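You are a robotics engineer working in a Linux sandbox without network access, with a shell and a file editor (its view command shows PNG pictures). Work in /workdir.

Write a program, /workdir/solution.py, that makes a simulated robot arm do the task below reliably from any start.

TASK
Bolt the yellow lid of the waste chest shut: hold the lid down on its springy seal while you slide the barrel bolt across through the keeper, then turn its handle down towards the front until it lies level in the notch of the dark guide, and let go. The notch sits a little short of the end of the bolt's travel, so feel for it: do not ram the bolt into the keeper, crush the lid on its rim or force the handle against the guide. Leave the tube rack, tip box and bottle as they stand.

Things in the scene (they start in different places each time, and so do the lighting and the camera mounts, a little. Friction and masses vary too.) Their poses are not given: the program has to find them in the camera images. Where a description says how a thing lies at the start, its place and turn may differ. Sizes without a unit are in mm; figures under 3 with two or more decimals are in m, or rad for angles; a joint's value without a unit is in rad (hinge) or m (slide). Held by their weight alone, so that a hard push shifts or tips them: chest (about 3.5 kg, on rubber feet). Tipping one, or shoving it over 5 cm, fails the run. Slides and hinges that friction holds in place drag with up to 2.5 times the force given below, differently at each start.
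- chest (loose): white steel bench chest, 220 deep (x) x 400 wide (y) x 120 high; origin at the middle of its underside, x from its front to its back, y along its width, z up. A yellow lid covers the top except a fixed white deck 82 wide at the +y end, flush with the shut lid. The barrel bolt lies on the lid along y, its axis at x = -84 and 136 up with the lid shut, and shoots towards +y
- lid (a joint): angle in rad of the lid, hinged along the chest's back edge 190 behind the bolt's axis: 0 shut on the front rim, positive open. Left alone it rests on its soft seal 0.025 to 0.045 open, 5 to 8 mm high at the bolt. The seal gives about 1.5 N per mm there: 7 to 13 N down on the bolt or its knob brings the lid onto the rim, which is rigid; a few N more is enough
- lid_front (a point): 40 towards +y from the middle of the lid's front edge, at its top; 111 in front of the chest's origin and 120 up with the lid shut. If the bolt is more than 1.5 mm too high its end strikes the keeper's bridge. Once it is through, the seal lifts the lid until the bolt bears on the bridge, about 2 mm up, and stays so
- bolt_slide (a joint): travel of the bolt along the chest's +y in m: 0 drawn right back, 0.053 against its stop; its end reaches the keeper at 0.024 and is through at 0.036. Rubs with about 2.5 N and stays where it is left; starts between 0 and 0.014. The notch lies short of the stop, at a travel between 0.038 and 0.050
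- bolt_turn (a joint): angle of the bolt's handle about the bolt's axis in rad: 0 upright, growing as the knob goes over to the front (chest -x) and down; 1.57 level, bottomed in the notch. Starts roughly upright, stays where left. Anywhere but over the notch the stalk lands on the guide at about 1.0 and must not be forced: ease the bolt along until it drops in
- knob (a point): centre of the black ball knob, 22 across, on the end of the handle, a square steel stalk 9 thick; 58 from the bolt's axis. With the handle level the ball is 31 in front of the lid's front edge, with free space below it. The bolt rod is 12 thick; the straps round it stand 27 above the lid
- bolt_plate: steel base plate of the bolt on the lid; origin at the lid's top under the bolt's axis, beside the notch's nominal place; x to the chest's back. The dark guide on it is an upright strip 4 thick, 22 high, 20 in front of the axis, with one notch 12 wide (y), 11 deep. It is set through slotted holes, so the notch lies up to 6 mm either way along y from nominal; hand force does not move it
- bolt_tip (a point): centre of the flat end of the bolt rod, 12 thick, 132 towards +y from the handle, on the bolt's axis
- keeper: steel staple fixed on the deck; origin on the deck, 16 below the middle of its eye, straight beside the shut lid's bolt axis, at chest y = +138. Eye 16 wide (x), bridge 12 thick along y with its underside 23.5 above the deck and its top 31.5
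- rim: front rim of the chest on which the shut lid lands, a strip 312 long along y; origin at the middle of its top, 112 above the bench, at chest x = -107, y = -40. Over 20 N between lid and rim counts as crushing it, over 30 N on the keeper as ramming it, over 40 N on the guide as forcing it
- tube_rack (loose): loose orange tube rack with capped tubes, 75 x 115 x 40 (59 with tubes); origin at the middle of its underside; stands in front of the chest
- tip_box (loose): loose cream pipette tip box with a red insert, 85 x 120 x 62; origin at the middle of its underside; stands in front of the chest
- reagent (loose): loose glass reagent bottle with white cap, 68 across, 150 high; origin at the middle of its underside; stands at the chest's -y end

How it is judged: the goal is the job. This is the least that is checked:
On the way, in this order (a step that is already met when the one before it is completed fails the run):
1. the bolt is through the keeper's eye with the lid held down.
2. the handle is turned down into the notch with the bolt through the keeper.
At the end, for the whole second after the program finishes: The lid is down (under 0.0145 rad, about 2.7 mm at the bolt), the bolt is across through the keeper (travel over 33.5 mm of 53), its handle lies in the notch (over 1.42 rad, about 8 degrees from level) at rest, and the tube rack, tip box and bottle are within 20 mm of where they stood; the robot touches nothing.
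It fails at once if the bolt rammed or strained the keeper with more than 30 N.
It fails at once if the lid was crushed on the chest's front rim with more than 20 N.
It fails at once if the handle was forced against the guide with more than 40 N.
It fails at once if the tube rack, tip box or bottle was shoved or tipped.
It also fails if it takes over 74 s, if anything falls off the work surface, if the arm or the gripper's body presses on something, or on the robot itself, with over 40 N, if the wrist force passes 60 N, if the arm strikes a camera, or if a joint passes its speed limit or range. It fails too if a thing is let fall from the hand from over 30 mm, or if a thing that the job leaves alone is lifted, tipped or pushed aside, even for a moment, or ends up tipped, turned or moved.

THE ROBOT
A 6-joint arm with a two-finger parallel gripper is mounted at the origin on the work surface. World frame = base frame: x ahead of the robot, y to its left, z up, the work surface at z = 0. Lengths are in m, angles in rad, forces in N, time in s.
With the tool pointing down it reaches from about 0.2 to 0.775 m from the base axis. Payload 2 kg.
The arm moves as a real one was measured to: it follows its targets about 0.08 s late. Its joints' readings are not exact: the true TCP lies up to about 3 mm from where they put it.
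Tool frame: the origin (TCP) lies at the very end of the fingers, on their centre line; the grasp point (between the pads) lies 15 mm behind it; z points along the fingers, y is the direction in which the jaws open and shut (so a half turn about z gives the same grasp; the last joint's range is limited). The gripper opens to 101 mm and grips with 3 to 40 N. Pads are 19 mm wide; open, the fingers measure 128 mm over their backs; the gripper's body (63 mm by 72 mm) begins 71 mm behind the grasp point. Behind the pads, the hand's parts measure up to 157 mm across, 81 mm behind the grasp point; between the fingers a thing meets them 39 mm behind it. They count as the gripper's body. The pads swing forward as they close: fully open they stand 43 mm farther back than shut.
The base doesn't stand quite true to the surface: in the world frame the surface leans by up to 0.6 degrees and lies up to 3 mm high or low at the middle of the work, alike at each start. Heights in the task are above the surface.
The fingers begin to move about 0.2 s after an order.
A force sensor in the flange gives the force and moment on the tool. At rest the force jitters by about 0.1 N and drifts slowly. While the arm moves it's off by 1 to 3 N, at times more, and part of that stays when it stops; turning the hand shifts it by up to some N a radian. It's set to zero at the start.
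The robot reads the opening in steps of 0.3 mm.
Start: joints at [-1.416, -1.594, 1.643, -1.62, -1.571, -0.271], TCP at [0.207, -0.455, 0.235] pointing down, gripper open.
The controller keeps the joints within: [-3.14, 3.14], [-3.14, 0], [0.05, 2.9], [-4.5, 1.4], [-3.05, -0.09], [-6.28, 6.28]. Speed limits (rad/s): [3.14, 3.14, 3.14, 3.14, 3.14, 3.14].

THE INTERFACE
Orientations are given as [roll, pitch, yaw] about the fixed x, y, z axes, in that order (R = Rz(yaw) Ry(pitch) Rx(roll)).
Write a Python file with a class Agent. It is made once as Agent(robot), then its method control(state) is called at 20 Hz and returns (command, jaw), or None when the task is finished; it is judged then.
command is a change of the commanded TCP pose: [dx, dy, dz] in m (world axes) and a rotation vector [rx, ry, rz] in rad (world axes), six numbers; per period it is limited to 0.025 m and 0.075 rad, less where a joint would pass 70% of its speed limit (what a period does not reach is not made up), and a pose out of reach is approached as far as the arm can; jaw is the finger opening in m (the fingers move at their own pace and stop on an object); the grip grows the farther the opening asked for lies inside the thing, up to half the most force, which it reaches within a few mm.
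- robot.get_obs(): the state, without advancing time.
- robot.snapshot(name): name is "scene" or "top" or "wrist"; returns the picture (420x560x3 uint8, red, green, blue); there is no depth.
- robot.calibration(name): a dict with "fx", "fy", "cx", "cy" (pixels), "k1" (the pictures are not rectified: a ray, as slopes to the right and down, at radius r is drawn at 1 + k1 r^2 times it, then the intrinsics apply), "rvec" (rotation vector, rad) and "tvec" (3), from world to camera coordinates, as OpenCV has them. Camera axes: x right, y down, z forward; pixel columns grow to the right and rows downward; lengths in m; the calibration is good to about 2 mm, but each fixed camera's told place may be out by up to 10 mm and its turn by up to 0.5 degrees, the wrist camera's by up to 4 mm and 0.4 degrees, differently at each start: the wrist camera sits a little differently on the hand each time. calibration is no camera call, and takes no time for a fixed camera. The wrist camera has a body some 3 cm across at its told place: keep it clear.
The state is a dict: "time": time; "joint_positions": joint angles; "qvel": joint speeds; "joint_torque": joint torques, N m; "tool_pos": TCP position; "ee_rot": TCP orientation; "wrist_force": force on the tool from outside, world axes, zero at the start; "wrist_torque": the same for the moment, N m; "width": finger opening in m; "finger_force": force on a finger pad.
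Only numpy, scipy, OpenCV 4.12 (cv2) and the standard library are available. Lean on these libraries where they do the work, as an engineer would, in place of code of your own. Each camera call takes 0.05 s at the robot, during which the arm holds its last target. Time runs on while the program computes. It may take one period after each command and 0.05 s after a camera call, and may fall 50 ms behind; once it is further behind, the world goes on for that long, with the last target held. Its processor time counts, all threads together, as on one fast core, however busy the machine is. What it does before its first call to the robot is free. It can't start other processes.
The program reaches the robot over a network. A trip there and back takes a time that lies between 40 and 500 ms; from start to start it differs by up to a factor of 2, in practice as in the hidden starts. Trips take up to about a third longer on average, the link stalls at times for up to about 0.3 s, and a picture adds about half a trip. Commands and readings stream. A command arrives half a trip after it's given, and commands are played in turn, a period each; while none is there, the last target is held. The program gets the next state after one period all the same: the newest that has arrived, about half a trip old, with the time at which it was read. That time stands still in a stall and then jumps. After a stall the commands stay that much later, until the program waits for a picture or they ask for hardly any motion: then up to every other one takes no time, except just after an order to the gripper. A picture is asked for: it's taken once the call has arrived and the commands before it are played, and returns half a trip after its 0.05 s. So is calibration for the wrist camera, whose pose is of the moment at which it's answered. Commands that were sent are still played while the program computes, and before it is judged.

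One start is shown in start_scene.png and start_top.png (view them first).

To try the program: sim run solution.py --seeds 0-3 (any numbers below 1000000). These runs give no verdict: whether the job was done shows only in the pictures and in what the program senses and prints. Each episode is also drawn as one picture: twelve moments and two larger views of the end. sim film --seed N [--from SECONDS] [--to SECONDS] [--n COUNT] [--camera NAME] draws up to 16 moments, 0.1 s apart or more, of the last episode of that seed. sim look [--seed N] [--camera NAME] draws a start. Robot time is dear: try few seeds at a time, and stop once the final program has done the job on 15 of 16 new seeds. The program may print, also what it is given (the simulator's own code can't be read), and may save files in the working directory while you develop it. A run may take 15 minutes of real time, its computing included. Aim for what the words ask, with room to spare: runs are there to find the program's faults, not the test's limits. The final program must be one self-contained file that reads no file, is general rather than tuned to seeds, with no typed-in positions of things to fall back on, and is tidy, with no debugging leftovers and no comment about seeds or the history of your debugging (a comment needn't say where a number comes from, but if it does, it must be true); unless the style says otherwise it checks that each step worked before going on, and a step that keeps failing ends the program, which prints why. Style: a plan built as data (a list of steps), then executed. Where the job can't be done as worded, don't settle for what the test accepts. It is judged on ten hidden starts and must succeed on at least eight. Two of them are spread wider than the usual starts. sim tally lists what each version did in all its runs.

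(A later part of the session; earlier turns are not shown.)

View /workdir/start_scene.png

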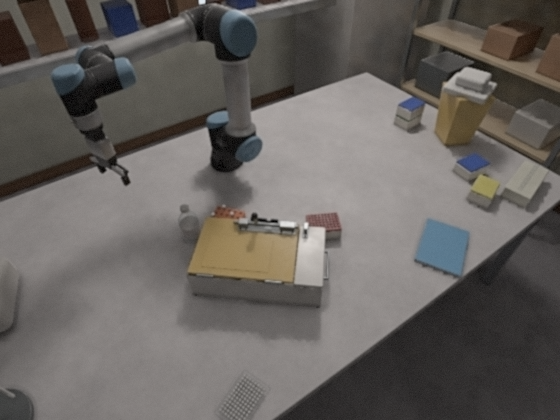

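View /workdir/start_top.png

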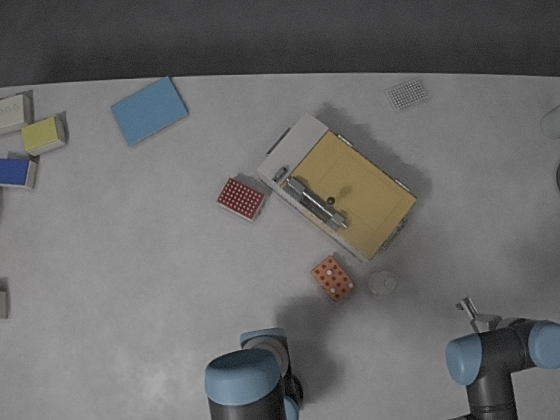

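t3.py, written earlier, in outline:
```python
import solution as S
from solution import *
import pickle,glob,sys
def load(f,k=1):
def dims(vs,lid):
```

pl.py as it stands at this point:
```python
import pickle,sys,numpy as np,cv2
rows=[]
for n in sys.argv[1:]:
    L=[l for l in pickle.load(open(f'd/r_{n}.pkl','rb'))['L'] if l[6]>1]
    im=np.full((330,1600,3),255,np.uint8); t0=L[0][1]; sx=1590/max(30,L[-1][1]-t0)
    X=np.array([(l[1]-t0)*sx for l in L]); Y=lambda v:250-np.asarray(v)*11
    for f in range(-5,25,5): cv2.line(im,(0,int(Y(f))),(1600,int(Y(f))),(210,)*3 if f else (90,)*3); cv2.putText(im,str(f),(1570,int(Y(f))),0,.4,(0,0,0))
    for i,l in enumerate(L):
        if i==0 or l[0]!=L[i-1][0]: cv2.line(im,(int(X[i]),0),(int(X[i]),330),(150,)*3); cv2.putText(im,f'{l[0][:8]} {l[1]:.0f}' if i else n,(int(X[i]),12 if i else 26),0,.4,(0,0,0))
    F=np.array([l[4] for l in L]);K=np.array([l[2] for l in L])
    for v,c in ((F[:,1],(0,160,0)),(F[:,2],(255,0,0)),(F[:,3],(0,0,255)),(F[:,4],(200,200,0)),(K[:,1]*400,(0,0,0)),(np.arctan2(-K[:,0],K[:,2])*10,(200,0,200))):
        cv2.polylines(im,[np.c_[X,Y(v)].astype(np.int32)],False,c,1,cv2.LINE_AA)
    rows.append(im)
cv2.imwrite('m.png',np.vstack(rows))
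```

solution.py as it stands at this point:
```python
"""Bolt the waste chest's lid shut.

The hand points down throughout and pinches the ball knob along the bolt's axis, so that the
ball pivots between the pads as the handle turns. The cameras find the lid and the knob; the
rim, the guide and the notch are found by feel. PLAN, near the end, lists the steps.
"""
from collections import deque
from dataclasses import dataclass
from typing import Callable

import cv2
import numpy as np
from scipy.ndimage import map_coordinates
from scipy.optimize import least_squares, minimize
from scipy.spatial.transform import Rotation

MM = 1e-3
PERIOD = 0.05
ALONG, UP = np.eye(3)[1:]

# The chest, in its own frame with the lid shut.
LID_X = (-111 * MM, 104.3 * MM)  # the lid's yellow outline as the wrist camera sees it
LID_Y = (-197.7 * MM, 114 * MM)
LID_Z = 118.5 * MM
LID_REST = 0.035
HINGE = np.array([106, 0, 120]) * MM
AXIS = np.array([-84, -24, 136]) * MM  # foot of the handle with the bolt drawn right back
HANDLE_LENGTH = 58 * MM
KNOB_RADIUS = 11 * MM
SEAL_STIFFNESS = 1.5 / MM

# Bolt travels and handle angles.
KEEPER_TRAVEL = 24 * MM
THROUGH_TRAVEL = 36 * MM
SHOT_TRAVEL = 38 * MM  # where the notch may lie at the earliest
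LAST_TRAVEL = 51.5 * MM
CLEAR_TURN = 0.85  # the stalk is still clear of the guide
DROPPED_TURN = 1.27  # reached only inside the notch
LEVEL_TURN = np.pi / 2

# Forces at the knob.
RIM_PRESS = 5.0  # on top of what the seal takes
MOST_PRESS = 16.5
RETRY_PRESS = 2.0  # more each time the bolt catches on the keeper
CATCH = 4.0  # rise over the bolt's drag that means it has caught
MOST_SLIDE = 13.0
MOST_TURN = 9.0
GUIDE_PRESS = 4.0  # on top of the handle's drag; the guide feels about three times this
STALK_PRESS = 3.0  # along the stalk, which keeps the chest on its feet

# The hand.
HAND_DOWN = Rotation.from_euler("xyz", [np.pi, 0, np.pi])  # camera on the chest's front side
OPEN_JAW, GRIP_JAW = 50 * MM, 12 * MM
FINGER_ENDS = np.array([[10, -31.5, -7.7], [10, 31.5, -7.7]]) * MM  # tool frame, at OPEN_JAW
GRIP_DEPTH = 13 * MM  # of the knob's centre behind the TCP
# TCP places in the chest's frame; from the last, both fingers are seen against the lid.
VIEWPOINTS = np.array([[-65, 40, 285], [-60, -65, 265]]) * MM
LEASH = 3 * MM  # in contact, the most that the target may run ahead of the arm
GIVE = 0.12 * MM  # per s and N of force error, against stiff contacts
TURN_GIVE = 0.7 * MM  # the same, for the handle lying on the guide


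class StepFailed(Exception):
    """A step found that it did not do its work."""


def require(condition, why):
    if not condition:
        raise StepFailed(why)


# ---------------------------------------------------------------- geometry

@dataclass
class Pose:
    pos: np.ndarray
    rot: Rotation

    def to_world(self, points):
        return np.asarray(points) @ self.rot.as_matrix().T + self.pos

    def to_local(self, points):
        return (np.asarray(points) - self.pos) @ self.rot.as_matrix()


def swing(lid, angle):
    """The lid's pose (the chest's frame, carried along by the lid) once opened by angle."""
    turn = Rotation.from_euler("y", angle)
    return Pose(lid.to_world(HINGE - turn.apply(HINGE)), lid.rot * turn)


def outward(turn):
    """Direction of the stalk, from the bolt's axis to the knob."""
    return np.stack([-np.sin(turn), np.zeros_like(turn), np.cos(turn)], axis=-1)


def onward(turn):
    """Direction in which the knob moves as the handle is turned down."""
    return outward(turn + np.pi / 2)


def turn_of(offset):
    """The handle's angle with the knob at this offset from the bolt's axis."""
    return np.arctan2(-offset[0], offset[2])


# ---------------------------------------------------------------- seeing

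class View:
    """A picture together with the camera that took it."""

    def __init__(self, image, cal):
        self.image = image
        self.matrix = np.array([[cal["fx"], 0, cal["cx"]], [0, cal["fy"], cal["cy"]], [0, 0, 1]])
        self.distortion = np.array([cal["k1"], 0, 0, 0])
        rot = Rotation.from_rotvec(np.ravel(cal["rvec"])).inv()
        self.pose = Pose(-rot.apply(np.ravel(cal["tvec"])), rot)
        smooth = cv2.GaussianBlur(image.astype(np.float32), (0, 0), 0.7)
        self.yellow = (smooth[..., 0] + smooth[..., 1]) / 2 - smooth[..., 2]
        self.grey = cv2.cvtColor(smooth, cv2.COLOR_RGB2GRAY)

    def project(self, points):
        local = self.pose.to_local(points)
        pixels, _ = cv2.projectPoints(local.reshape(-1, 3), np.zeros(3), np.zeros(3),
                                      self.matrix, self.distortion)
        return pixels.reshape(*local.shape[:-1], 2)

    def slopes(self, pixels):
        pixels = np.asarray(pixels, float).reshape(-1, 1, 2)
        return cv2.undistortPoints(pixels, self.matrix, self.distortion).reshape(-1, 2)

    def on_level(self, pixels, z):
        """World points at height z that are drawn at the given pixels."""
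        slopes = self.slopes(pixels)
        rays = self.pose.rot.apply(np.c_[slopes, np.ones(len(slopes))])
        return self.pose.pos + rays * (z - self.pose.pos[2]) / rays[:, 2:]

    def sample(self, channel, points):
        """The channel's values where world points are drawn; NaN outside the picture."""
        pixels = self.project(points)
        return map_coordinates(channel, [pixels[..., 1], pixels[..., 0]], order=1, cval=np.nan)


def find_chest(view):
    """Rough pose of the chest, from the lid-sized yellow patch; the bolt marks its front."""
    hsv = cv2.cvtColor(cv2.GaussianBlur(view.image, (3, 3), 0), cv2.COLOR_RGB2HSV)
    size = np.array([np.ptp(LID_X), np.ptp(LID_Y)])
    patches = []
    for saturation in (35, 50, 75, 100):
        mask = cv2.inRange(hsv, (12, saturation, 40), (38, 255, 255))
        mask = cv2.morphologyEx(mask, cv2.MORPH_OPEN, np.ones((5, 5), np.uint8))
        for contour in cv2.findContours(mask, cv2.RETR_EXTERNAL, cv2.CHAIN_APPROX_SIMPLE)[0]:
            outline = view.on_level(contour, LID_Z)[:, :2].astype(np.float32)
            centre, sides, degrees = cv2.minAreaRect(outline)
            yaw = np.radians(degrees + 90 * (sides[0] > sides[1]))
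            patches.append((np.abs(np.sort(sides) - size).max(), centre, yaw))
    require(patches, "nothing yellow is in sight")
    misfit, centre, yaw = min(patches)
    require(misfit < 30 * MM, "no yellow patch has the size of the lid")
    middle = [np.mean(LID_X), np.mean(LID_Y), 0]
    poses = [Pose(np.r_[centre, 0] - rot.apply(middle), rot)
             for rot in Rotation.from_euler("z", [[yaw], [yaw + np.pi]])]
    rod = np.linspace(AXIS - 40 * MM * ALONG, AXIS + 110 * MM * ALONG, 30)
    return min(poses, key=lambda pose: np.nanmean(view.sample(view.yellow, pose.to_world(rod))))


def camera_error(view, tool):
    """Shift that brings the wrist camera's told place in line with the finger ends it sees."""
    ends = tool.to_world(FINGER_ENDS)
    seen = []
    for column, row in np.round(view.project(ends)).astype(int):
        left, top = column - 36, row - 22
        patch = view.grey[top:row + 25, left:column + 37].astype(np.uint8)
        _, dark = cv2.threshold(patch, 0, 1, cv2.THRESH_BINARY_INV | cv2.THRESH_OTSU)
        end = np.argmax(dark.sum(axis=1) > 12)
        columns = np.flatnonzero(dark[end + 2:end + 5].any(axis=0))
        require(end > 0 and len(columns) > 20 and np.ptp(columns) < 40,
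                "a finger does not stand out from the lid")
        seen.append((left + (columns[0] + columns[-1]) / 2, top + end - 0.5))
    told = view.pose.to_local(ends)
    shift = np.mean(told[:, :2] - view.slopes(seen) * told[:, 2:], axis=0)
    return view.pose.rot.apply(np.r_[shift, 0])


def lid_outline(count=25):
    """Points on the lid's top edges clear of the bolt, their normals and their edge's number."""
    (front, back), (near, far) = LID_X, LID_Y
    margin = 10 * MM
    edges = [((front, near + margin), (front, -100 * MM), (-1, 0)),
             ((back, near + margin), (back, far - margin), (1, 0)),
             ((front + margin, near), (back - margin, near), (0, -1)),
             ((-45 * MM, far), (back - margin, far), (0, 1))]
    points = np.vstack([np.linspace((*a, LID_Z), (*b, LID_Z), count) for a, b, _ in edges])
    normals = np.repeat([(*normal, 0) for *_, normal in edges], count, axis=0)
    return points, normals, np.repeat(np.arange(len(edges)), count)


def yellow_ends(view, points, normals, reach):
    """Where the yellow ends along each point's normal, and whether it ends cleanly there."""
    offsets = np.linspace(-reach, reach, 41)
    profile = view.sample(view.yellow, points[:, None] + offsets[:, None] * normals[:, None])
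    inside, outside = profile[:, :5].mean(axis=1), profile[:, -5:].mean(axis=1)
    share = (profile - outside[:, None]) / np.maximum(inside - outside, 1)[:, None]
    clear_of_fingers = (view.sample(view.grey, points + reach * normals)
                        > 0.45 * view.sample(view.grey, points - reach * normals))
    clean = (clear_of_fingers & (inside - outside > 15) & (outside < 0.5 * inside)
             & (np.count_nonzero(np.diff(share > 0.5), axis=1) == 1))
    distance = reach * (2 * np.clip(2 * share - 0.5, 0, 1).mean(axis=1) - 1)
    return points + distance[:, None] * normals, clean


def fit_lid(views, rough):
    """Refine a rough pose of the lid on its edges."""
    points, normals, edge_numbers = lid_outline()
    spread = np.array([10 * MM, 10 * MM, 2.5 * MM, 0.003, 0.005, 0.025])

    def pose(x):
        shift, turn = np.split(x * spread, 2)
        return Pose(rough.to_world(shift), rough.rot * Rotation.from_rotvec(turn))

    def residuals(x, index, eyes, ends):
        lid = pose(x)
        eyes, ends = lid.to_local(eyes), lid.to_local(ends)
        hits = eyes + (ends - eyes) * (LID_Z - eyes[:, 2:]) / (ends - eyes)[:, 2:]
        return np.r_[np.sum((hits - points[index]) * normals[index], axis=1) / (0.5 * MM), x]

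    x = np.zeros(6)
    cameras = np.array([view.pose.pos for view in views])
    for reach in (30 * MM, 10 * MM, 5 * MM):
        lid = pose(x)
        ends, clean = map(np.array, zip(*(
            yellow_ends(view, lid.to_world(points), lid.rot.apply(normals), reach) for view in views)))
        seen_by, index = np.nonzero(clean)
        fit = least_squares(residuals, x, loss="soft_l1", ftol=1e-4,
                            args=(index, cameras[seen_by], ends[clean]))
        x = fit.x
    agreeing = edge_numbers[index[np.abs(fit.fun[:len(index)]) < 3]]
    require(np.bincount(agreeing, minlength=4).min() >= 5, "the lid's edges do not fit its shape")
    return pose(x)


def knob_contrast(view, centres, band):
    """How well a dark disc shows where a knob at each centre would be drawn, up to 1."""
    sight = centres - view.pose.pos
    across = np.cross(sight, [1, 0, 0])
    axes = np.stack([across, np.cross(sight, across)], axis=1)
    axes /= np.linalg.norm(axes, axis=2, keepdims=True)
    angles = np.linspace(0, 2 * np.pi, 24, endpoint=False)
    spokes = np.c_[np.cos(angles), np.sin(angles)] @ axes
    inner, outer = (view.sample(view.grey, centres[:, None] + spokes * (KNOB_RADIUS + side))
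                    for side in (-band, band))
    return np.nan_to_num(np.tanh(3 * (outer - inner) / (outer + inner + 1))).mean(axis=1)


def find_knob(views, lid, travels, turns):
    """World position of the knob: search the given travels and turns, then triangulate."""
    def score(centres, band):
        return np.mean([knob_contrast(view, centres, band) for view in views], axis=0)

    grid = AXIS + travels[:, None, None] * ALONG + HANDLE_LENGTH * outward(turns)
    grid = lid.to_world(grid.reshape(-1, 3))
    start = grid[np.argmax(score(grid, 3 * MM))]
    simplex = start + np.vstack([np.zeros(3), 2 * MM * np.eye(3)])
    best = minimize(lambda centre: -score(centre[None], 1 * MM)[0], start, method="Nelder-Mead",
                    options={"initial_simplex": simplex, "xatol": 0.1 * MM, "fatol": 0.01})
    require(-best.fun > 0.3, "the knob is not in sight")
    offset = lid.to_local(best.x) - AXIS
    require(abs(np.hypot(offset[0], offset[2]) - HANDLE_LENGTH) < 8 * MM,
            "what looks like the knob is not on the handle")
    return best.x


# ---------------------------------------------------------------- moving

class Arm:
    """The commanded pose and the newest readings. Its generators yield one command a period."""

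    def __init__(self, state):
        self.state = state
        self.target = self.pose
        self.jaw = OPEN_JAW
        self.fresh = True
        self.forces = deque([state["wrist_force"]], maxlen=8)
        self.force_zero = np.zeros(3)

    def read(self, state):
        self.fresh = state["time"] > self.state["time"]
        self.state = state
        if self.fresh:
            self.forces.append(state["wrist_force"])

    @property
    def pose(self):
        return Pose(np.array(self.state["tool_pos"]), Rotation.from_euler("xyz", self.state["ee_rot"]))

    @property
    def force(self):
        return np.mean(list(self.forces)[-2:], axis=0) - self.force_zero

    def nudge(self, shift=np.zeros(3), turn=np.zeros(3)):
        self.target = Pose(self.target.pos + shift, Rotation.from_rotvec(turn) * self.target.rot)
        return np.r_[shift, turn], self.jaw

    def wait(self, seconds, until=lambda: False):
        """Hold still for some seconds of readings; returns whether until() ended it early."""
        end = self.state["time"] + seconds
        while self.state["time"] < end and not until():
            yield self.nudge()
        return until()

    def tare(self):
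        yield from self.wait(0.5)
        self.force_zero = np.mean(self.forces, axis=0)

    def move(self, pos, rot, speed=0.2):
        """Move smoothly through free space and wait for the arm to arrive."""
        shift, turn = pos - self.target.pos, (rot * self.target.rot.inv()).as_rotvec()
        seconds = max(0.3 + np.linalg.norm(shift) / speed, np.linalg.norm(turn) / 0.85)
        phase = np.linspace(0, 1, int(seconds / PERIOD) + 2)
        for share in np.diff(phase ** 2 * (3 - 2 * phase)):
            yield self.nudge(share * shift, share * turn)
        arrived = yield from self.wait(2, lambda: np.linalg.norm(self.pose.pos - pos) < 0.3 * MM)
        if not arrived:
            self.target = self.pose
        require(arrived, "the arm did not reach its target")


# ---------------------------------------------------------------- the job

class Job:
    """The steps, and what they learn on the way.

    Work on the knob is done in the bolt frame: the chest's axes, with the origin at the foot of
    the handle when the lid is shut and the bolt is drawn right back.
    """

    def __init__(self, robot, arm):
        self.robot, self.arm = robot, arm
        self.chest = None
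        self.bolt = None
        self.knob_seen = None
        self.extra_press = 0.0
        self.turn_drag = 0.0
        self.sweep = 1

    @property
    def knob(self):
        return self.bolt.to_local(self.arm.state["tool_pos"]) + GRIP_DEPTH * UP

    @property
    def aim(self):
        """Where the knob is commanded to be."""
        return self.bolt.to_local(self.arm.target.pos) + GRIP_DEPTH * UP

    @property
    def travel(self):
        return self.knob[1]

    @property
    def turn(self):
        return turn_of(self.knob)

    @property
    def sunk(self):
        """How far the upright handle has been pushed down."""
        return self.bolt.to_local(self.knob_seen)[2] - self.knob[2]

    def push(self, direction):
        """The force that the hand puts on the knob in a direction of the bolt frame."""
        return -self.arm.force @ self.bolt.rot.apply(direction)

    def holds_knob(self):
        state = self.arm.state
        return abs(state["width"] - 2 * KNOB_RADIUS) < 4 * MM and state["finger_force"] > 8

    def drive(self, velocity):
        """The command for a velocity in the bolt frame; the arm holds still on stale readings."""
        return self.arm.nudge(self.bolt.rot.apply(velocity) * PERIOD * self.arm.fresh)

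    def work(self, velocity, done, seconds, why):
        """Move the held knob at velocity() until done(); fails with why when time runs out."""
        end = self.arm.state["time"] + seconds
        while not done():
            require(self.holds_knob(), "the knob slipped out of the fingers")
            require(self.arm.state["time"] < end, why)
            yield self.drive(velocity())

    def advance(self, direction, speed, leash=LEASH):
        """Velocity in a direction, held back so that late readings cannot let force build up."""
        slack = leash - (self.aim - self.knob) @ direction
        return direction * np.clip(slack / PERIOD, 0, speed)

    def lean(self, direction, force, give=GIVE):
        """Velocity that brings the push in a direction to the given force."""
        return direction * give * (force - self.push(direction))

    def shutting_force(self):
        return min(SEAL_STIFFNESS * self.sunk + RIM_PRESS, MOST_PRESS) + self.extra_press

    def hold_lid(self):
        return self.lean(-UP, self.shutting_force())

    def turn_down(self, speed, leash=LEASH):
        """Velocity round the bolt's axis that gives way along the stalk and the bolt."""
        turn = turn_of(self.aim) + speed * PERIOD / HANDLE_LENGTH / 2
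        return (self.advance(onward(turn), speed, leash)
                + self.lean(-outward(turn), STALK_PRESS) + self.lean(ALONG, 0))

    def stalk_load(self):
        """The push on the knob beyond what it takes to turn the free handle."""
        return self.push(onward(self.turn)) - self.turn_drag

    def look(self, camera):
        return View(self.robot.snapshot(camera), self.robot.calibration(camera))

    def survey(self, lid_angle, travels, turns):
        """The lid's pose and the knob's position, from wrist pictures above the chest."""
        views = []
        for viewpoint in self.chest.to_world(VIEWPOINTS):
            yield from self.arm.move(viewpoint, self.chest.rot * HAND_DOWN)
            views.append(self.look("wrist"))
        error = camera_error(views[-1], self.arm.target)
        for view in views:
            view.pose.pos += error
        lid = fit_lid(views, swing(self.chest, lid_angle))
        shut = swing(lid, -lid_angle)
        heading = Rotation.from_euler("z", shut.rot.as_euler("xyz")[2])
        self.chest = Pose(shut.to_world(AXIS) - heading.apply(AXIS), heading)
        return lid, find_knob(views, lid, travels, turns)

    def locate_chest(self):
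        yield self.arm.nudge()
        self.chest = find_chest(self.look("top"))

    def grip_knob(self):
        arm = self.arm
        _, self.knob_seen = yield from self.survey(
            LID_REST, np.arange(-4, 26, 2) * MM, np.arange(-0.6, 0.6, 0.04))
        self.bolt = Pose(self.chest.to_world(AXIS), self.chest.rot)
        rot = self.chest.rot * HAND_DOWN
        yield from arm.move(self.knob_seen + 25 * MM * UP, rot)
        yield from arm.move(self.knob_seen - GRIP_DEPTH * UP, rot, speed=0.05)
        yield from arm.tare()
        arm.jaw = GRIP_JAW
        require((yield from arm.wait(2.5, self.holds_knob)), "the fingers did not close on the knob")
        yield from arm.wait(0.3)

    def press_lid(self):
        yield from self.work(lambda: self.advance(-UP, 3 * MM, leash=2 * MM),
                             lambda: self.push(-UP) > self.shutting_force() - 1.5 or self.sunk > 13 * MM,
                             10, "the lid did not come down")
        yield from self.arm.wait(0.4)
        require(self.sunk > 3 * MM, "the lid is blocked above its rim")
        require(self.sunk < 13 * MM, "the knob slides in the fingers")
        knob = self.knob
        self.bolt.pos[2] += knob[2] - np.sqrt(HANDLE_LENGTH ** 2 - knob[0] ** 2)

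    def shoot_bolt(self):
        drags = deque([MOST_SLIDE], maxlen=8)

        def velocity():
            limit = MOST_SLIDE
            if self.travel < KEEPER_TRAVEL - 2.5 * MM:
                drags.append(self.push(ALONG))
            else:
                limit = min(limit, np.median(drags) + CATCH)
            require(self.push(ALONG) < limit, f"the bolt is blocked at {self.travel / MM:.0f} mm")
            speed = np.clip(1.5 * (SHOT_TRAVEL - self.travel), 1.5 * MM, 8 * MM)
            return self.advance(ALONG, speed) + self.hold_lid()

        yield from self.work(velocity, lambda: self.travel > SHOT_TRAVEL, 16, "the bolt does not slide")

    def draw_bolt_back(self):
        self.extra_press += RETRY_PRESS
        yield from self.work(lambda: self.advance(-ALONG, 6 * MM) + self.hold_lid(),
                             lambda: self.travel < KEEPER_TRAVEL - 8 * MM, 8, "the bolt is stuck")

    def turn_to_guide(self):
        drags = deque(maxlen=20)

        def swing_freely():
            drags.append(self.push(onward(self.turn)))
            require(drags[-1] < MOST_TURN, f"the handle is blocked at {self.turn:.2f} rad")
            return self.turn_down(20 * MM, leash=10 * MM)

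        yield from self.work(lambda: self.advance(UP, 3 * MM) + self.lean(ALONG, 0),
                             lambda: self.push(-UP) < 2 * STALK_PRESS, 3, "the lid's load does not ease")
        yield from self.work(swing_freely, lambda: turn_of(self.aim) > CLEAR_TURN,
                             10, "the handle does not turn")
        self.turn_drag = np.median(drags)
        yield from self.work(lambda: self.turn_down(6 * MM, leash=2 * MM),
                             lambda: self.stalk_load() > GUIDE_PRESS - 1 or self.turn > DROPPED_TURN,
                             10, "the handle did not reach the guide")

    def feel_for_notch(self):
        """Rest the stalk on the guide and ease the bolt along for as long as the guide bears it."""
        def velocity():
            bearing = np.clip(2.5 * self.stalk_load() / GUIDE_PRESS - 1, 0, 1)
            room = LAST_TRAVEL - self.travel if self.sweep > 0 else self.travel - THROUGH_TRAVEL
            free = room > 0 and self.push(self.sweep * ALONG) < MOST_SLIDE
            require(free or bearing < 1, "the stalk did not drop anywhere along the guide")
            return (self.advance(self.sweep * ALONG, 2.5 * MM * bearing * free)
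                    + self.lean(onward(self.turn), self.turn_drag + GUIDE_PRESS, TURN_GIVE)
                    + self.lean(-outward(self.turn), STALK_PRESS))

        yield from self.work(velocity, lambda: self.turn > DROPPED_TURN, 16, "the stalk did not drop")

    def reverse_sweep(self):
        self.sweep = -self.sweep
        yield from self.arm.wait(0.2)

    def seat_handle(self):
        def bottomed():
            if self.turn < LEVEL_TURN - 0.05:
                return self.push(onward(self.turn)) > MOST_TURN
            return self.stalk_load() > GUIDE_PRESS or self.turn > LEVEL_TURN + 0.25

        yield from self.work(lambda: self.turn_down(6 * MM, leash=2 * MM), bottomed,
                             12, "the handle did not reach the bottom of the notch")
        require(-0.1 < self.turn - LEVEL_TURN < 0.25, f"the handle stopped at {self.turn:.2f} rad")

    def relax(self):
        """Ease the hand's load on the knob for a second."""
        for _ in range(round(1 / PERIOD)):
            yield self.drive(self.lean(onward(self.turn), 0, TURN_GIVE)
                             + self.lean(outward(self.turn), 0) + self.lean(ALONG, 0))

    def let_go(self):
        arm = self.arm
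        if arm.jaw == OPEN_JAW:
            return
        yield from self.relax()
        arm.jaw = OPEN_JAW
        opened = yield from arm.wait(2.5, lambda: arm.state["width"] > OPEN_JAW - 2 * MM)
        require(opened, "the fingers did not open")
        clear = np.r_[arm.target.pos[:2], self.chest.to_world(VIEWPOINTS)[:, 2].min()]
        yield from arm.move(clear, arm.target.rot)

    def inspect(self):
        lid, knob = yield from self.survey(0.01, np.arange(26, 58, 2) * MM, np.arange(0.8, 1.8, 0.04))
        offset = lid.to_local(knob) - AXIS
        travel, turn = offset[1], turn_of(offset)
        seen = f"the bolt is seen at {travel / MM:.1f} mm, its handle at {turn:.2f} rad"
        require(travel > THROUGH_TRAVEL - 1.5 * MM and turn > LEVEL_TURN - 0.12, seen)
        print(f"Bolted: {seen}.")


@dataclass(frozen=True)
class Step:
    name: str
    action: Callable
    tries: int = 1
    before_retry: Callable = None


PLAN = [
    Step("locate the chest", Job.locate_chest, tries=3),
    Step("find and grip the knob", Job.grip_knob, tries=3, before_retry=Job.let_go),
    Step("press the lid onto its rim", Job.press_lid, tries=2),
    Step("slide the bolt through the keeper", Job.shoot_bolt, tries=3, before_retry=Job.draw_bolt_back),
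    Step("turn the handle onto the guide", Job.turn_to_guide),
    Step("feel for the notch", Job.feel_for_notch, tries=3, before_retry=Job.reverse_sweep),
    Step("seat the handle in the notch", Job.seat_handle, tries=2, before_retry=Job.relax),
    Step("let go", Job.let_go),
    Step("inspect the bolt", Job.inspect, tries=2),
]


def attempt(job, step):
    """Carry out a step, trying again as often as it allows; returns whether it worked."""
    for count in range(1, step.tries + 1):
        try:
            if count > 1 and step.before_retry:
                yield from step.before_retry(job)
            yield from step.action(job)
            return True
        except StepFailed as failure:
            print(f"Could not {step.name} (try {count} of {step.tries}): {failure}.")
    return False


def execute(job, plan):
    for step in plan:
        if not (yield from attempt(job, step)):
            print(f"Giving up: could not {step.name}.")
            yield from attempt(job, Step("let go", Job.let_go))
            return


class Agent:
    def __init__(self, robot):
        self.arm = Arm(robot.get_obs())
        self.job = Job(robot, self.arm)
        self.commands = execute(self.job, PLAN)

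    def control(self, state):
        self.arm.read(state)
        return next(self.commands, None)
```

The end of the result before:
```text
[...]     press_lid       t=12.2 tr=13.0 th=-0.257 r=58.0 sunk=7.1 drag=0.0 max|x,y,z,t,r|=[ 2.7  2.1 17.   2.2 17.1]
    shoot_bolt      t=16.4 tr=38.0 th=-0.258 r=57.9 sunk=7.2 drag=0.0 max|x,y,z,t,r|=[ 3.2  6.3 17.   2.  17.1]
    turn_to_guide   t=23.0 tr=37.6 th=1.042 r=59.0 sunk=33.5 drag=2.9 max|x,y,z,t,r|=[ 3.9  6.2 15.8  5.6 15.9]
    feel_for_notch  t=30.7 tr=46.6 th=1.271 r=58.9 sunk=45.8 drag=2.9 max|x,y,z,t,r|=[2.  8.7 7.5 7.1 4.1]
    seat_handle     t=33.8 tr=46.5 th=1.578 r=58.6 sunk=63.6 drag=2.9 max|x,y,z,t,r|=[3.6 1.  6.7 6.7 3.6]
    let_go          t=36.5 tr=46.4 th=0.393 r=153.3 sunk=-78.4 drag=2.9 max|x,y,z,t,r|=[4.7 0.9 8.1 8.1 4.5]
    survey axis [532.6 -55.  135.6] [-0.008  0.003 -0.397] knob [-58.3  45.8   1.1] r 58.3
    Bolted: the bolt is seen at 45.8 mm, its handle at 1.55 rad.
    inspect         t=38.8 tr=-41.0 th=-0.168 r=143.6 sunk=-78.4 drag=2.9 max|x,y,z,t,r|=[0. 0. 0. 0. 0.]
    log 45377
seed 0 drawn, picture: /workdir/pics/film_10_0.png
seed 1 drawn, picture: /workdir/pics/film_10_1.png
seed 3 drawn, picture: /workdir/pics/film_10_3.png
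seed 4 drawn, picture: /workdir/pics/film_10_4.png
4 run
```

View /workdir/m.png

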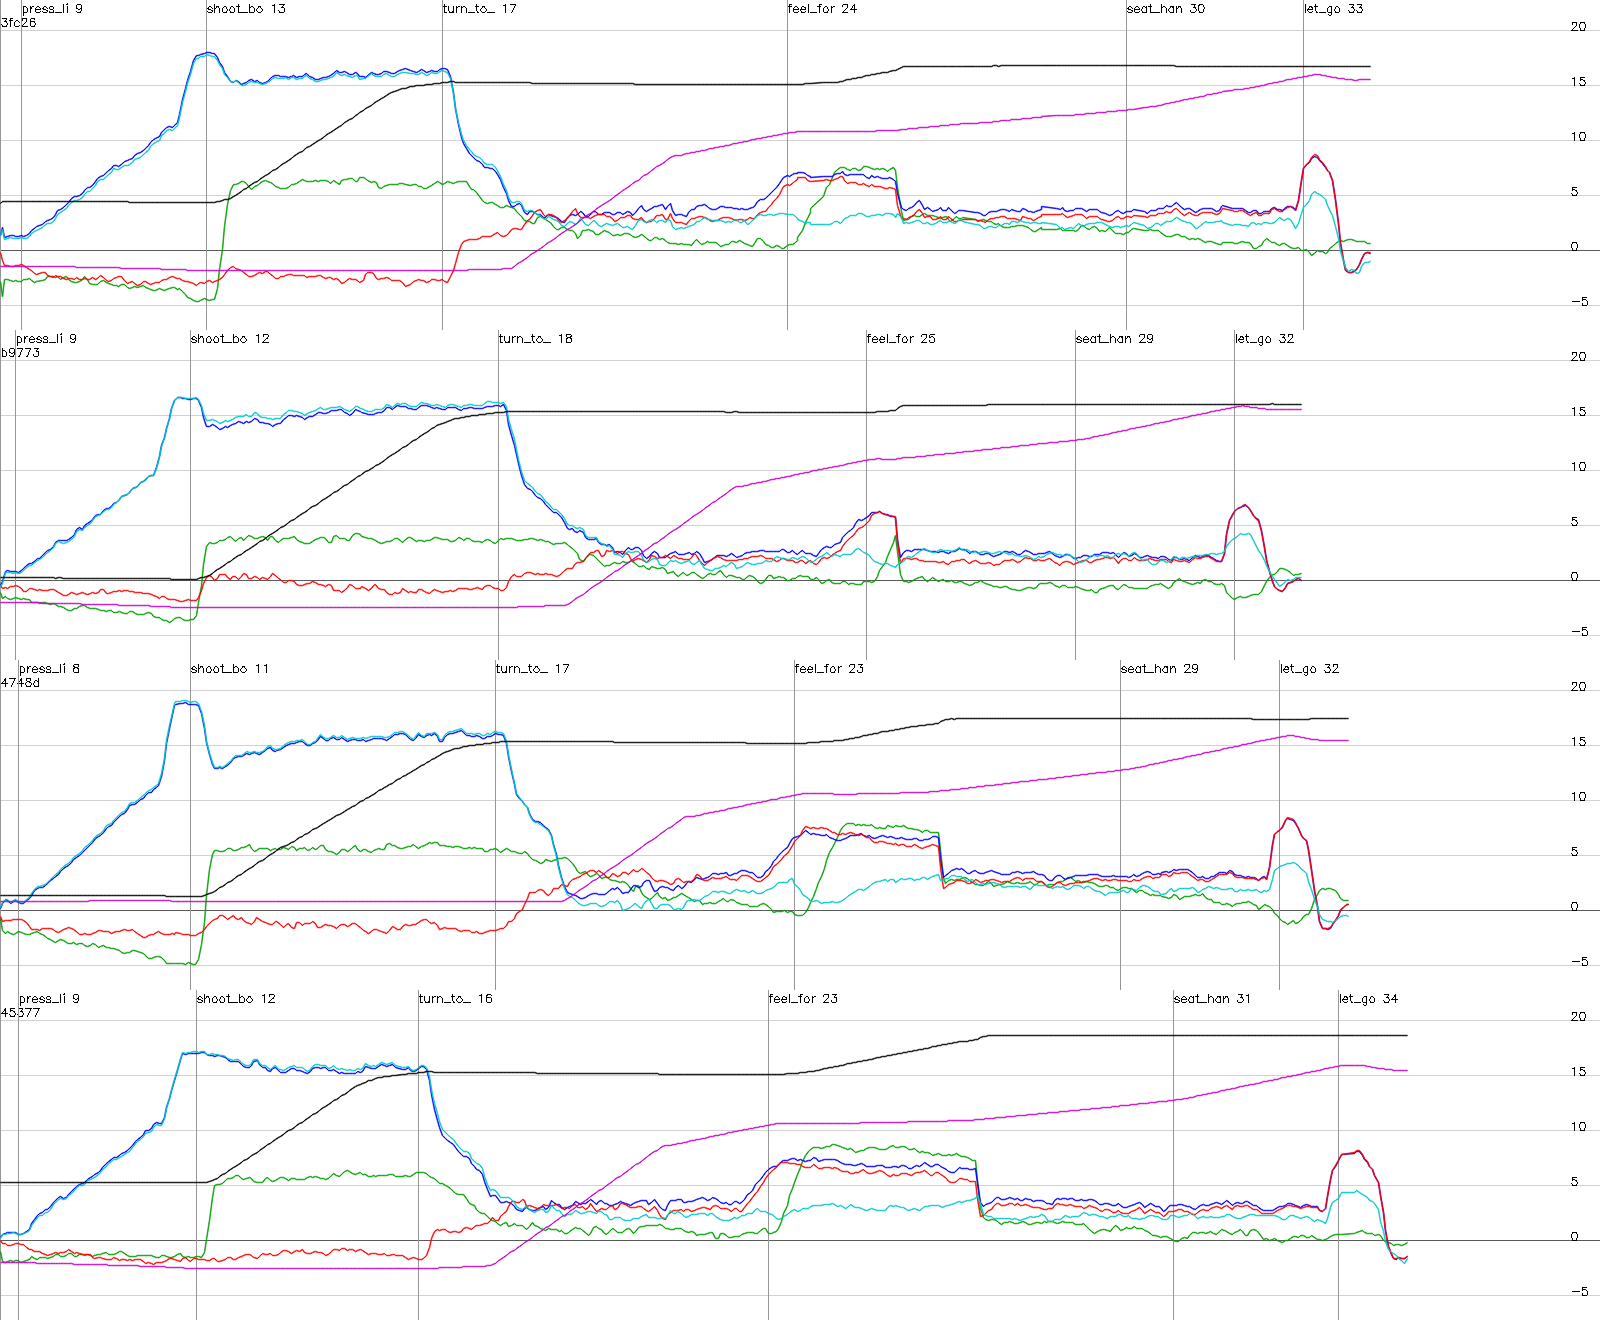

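```bash
cd /workdir; python3 - <<'E'
s=open('solution.py').read()
def R(a,b):
    global s
    assert s.count(a)==1,a
    s=s.replace(a,b)
R("SHOT_TRAVEL = 38 * MM  # where the notch may lie at the earliest","SHOT_TRAVEL = 39 * MM  # well through, and not yet past the notch")
R("LAST_TRAVEL = 51.5 * MM","LAST_TRAVEL = 52 * MM  # just short of the stop")
R("self.lean(onward(self.turn), 0, TURN_GIVE)","self.lean(onward(self.turn), self.turn_drag, TURN_GIVE)")
R("Ease the hand's load on the knob for a second.","Ease the hand's load on the knob for a second, without lifting the handle.")
open('solution.py','w').write(s)
E
for s in $(seq 200 229); do sim look --seed $s --camera top; done | awk '{print $2}' > looks.txt
cat > t4.py <<'E'
from t3 import *
cal=pickle.load(open('d/ex1.pkl','rb'))[0][0][2]; out=[]
for f in open('looks.txt').read().split():
    im=cv2.imread(f); v=View(im[...,::-1].copy(),cal)
    try:
        c=find_chest(v); a=c.to_world(AXIS); print(f[-11:],c.pos[:2],round(c.rot.as_rotvec()[2],2),round(np.hypot(*a[:2]),3))
        P=v.project(c.to_world([[LID_X[i],LID_Y[j],LID_Z] for i,j in ((0,0),(0,1),(1,1),(1,0))]))
        cv2.polylines(im,[P.round().astype(np.int32)],True,(0,0,255),1); cv2.circle(im,tuple(v.project(a[None])[0].astype(int)),4,(0,255,0),-1)
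    except StepFailed as e: print(f,e)
    out.append(cv2.resize(im[40:340,60:480],(320,228),interpolation=cv2.INTER_AREA))
cv2.imwrite('m.png',np.vstack([np.hstack(out[i*5:i*5+5]) for i in range(6)]))
E
python3 t4.py
```

View /workdir/m.png

View /workdir/pics/film_10_3.png

```text
look_11.png [0.5891 0.0852] -0.47 0.514
look_12.png [0.5876 0.0019] -0.1 0.502
look_13.png [ 0.5732 -0.0055] 0.41 0.509
look_14.png [ 0.6311 -0.077 ] 0.09 0.56
look_15.png [0.6105 0.1372] -0.24 0.54
look_16.png [ 0.6344 -0.2134] -0.55 0.582
look_17.png [ 0.5901 -0.0973] -0.27 0.512
look_18.png [0.628  0.0106] 0.02 0.545
look_19.png [0.6337 0.149 ] -0.01 0.564
look_20.png [0.554  0.0664] -0.01 0.472
look_21.png [0.5726 0.1266] 0.02 0.499
look_22.png [0.5883 0.0171] -0.11 0.502
look_23.png [ 0.571  -0.0328] -0.01 0.49
look_24.png [0.5515 0.1935] 0.44 0.505
look_25.png [ 0.5989 -0.0736] 0.13 0.53
look_26.png [ 0.559  -0.0999] 0.08 0.495
look_27.png [0.6138 0.0841] 0.06 0.534
look_28.png [0.5571 0.1189] 0.47 0.497
look_29.png [0.6117 0.1315] 0.03 0.539
look_30.png [ 0.5698 -0.1511] 0.39 0.541
look_31.png [ 0.6128 -0.0428] 0.4 0.553
look_32.png [ 0.5185 -0.1192] -0.23 0.448
look_33.png [0.5812 0.0544] 0.64 0.528
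look_34.png [ 0.5972 -0.157 ] -0.57 0.53
look_35.png [ 0.5464 -0.164 ] -0.31 0.487
look_36.png [0.5433 0.0104] -0.09 0.457
look_37.png [0.5585 0.1014] 0.7 0.51
look_38.png [0.5838 0.0732] -0.13 0.501
look_39.png [ 0.6116 -0.0455] 0.01 0.532
look_40.png [0.5435 0.0265] 0.16 0.464
```

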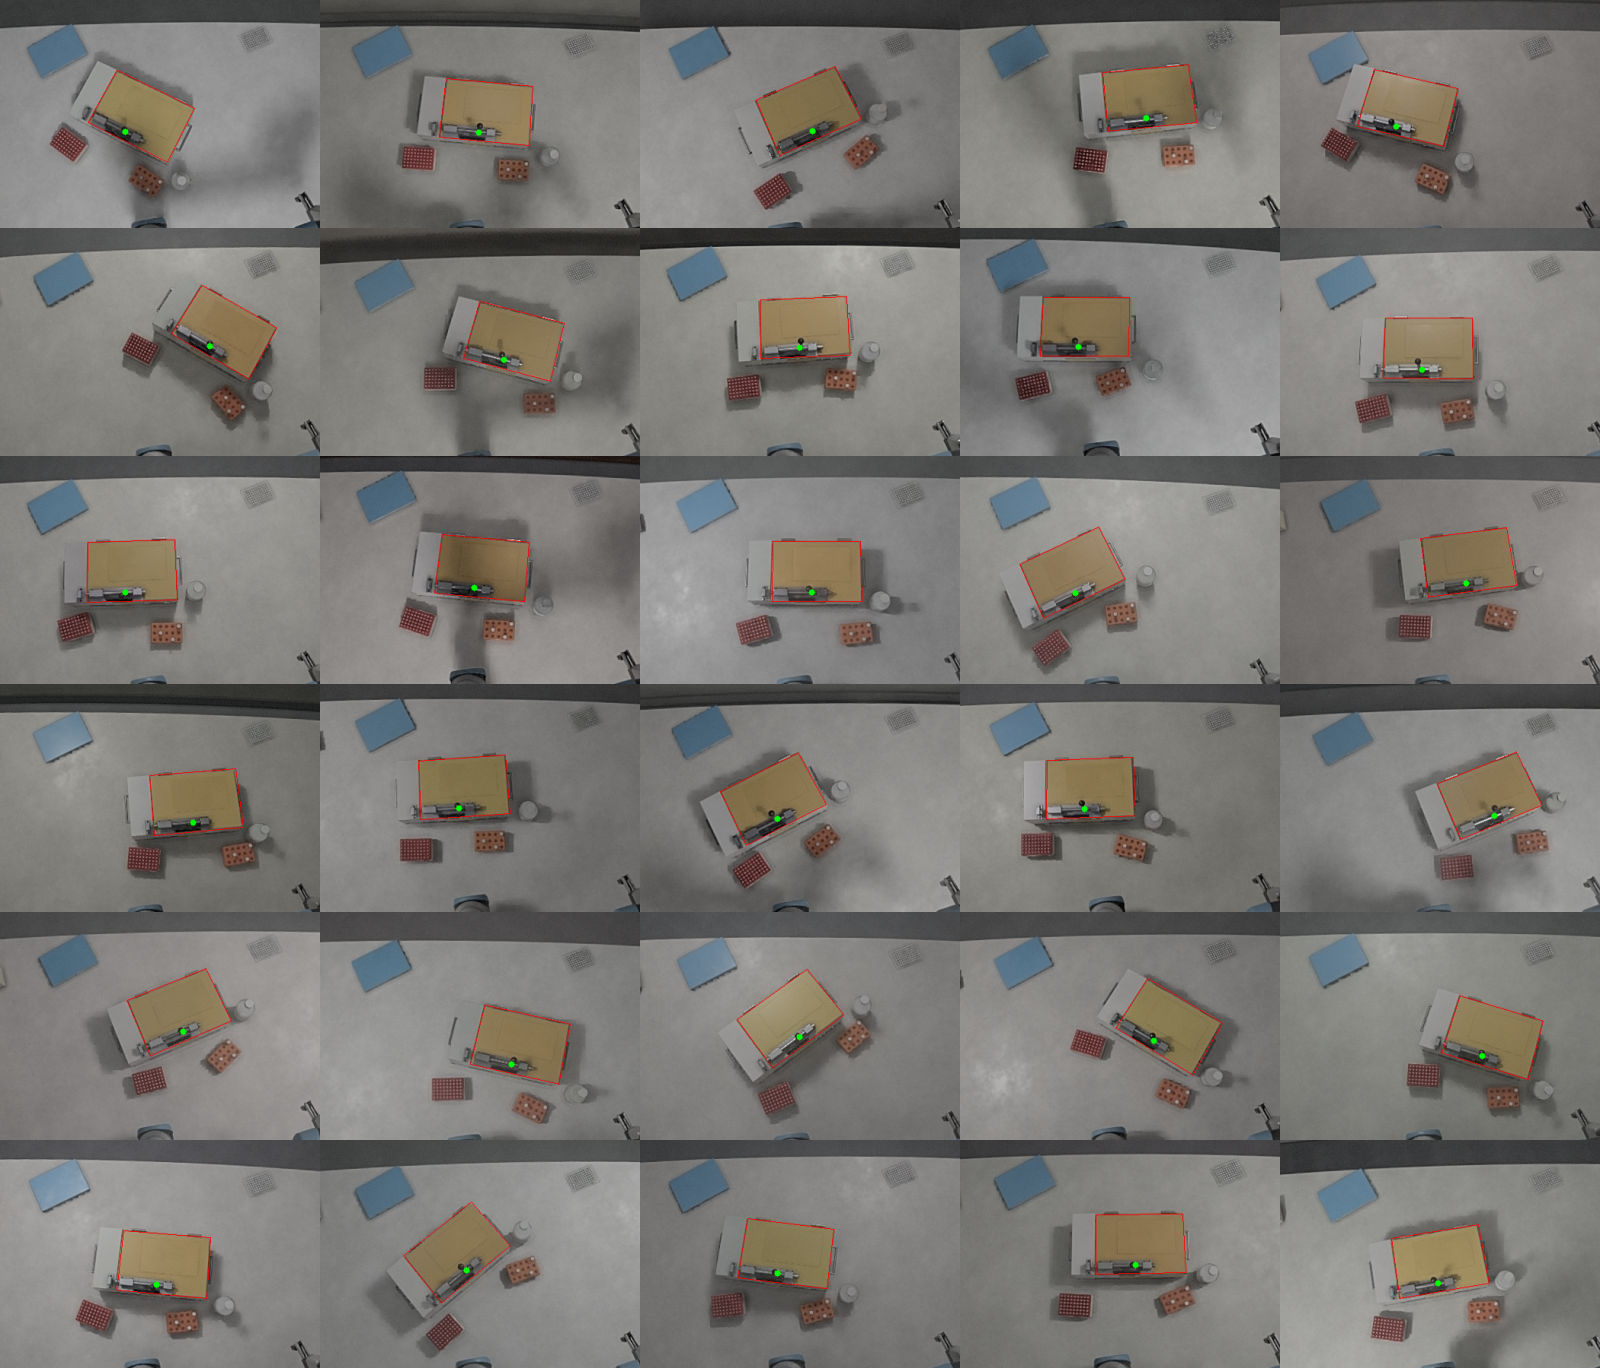

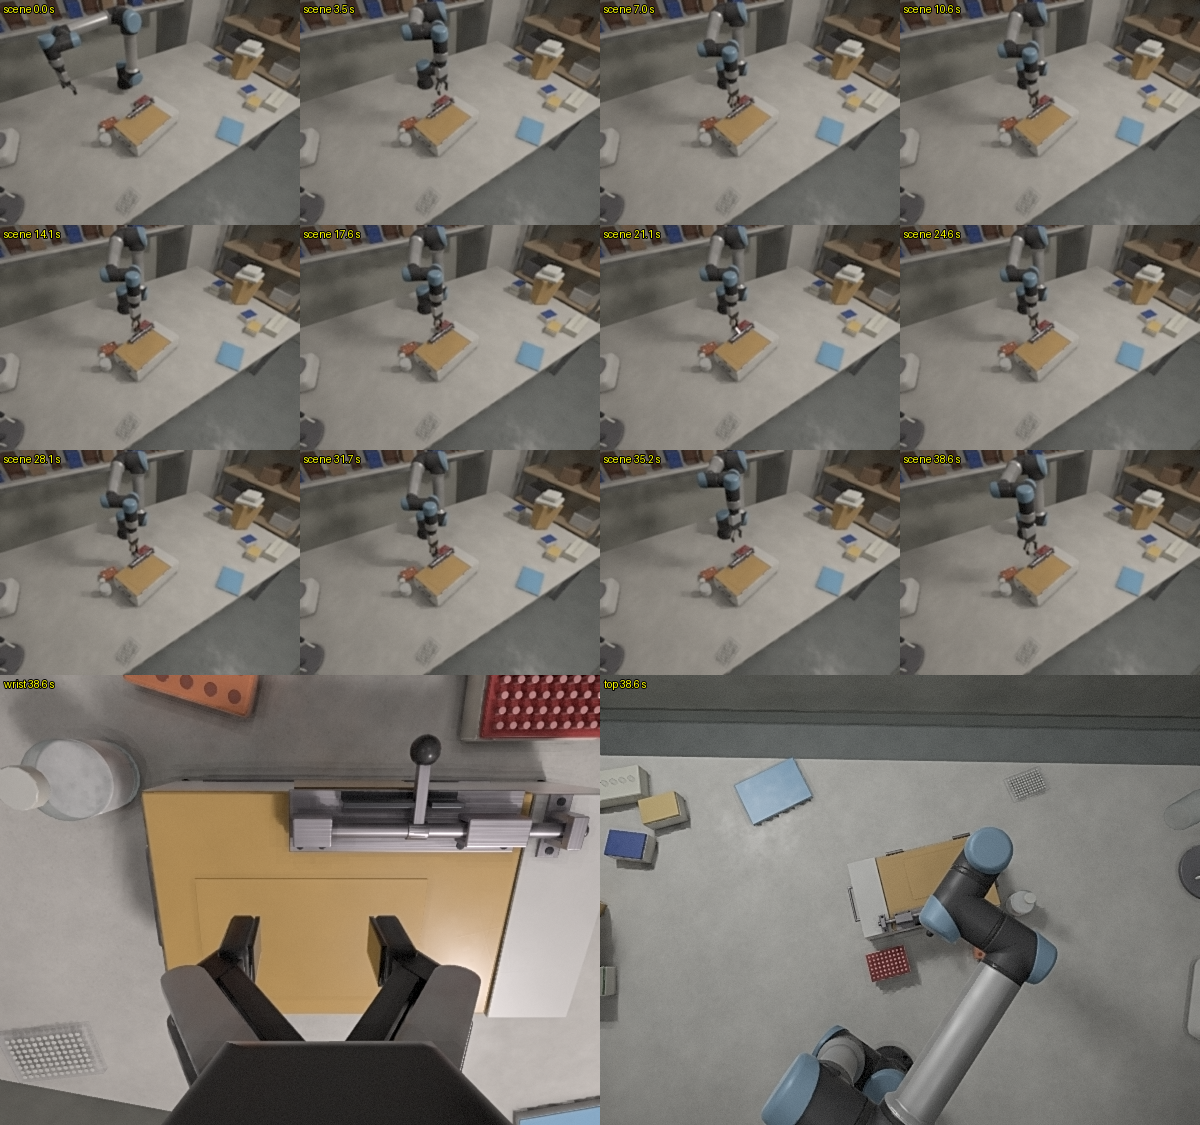

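```bash
cd /workdir; python3 - <<'E'
s=open('solution.py').read()
def R(a,b):
    global s
    assert s.count(a)==1,a
    s=s.replace(a,b)
R('''LEASH = 3''','''VIEW_SHIFT = np.array([-15, -15, 20]) * MM  # for a second look, which moves any glare
LEASH = 3''')
R('''        self.chest = None
''','''        self.viewpoints = VIEWPOINTS
        self.chest = None
''')
R("for viewpoint in self.chest.to_world(VIEWPOINTS)","for viewpoint in self.chest.to_world(self.viewpoints)")
R('''    def inspect(self):
''','''    def step_back(self):
        self.viewpoints = self.viewpoints + VIEW_SHIFT
        yield from self.let_go()

    def inspect(self):
''')
R("before_retry=Job.let_go)","before_retry=Job.step_back)")
R("Job.inspect, tries=2)","Job.inspect, tries=2, before_retry=Job.step_back)")
open('solution.py','w').write(s)
E
grep -n "SHOT_TRAVEL =" solution.py
cat solution.py devtail.py > fault.py; cat >> fault.py <<'E'
# injected faults: first look fails, lid let up before the keeper, bolt shot past the notch
SHOT_TRAVEL=.0515
_n=dict(fit=0)
_fit=fit_lid
def fit_lid(*a):
    _n['fit']+=1
    r=_fit(*a)
    require(_n['fit']>1,'injected')
    return r
_hl=Job.hold_lid
Job.hold_lid=lambda s: _hl(s) if s.extra_press else UP*(.006 if s.sunk>.0045 else 0)
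E
sim run fault.py --seeds 204,222 | tee out.txt; python3 pl.py $(awk '$1=="log"{print $2}' out.txt)
```

View /workdir/m.png

```text
35:SHOT_TRAVEL = 39 * MM  # well through, and not yet past the notch
seed 204: ran (45.25 s, 0.1 s of it while the program computed)
  peaks (forces smoothed over 0.04 s; joint_speed as a share of its limit): {'wrist_N': 16.77, 'joint_speed': 0.48}
  printed:
    Could not find and grip the knob (try 1 of 3): injected.
    survey axis [540.5 128.7 140.9] [-0.011  0.027 -0.251] knob [-2.9  5.2 58. ] r 58.1
    grip_knob       t=11.4 tr=6.1 th=0.011 r=64.7 sunk=-0.1 drag=0.0 max|x,y,z,t,r|=[1.6 2.2 0.8 1.6 0.8]
    press_lid       t=14.6 tr=6.2 th=-0.001 r=58.0 sunk=6.8 drag=0.0 max|x,y,z,t,r|=[ 2.3  1.6 16.7  2.2 16.7]
    shoot_bolt      t=21.4 tr=51.6 th=0.006 r=60.4 sunk=4.4 drag=0.0 max|x,y,z,t,r|=[ 2.3  7.4 16.6  2.3 16.6]
    turn_to_guide   t=26.0 tr=51.1 th=1.043 r=59.3 sunk=34.9 drag=2.9 max|x,y,z,t,r|=[3.5 5.3 6.4 5.8 2.9]
    Could not feel for the notch (try 1 of 3): the stalk did not drop anywhere along the guide.
    feel_for_notch  t=35.9 tr=40.2 th=1.270 r=59.1 sunk=47.3 drag=2.9 max|x,y,z,t,r|=[3.4 9.7 7.1 6.8 4.9]
    seat_handle     t=38.9 tr=40.0 th=1.573 r=58.8 sunk=64.9 drag=2.9 max|x,y,z,t,r|=[3.6 1.  6.8 6.8 3.6]
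    let_go          t=41.6 tr=40.0 th=0.393 r=153.8 sunk=-77.3 drag=2.9 max|x,y,z,t,r|=[3.9 1.6 7.3 7.3 3.8]
    survey axis [540.2 128.9 136.8] [-0.011  0.005 -0.251] knob [-58.2  39.3  -1.1] r 58.2
    Bolted: the bolt is seen at 39.3 mm, its handle at 1.59 rad.
    inspect         t=43.7 tr=-55.9 th=-0.055 r=162.4 sunk=-97.4 drag=2.9 max|x,y,z,t,r|=[0. 0. 0. 0. 0.]
    log aacf2
seed 222: ran (45.22 s, 0.1 s of it while the program computed)
  peaks (forces smoothed over 0.04 s; joint_speed as a share of its limit): {'wrist_N': 15.93, 'joint_speed': 0.4}
  printed:
    Could not find and grip the knob (try 1 of 3): injected.
    survey axis [527.1   6.9 142.9] [0.006 0.032 0.662] knob [-7.2  9.6 56.8] r 57.3
    grip_knob       t=10.9 tr=9.0 th=0.075 r=64.0 sunk=-0.1 drag=0.0 max|x,y,z,t,r|=[0.7 1.3 1.  0.7 1. ]
    press_lid       t=13.7 tr=8.8 th=0.077 r=58.0 sunk=6.2 drag=0.0 max|x,y,z,t,r|=[ 3.6  1.9 16.   2.3 16.2]
    shoot_bolt      t=20.1 tr=51.6 th=0.079 r=60.1 sunk=4.1 drag=0.0 max|x,y,z,t,r|=[ 3.5  5.9 15.9  2.3 16.1]
    turn_to_guide   t=24.4 tr=51.0 th=1.019 r=58.6 sunk=33.3 drag=2.0 max|x,y,z,t,r|=[2.7 6.2 5.  4.5 2.1]
    Could not feel for the notch (try 1 of 3): the stalk did not drop anywhere along the guide.
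    feel_for_notch  t=35.7 tr=40.7 th=1.271 r=58.2 sunk=46.8 drag=2.0 max|x,y,z,t,r|=[ 2.3 15.1  7.4  6.3  4.3]
    seat_handle     t=38.8 tr=40.4 th=1.552 r=57.7 sunk=62.9 drag=2.0 max|x,y,z,t,r|=[2.6 2.7 5.8 5.8 2.7]
    let_go          t=41.6 tr=40.5 th=0.386 r=153.5 sunk=-78.2 drag=2.0 max|x,y,z,t,r|=[3.6 1.4 7.4 7.3 3.7]
    survey axis [526.8   6.9 138.9] [0.005 0.01  0.662] knob [-58.   41.5  -0.9] r 58.0
    Bolted: the bolt is seen at 41.5 mm, its handle at 1.59 rad.
    inspect         t=43.7 tr=-55.9 th=-0.055 r=162.3 sunk=-98.1 drag=2.0 max|x,y,z,t,r|=[0. 0. 0. 0. 0.]
    log 6b1e2
seed 204 drawn, picture: /workdir/pics/film_12_204.png
seed 222 drawn, picture: /workdir/pics/film_12_222.png
2 run
```

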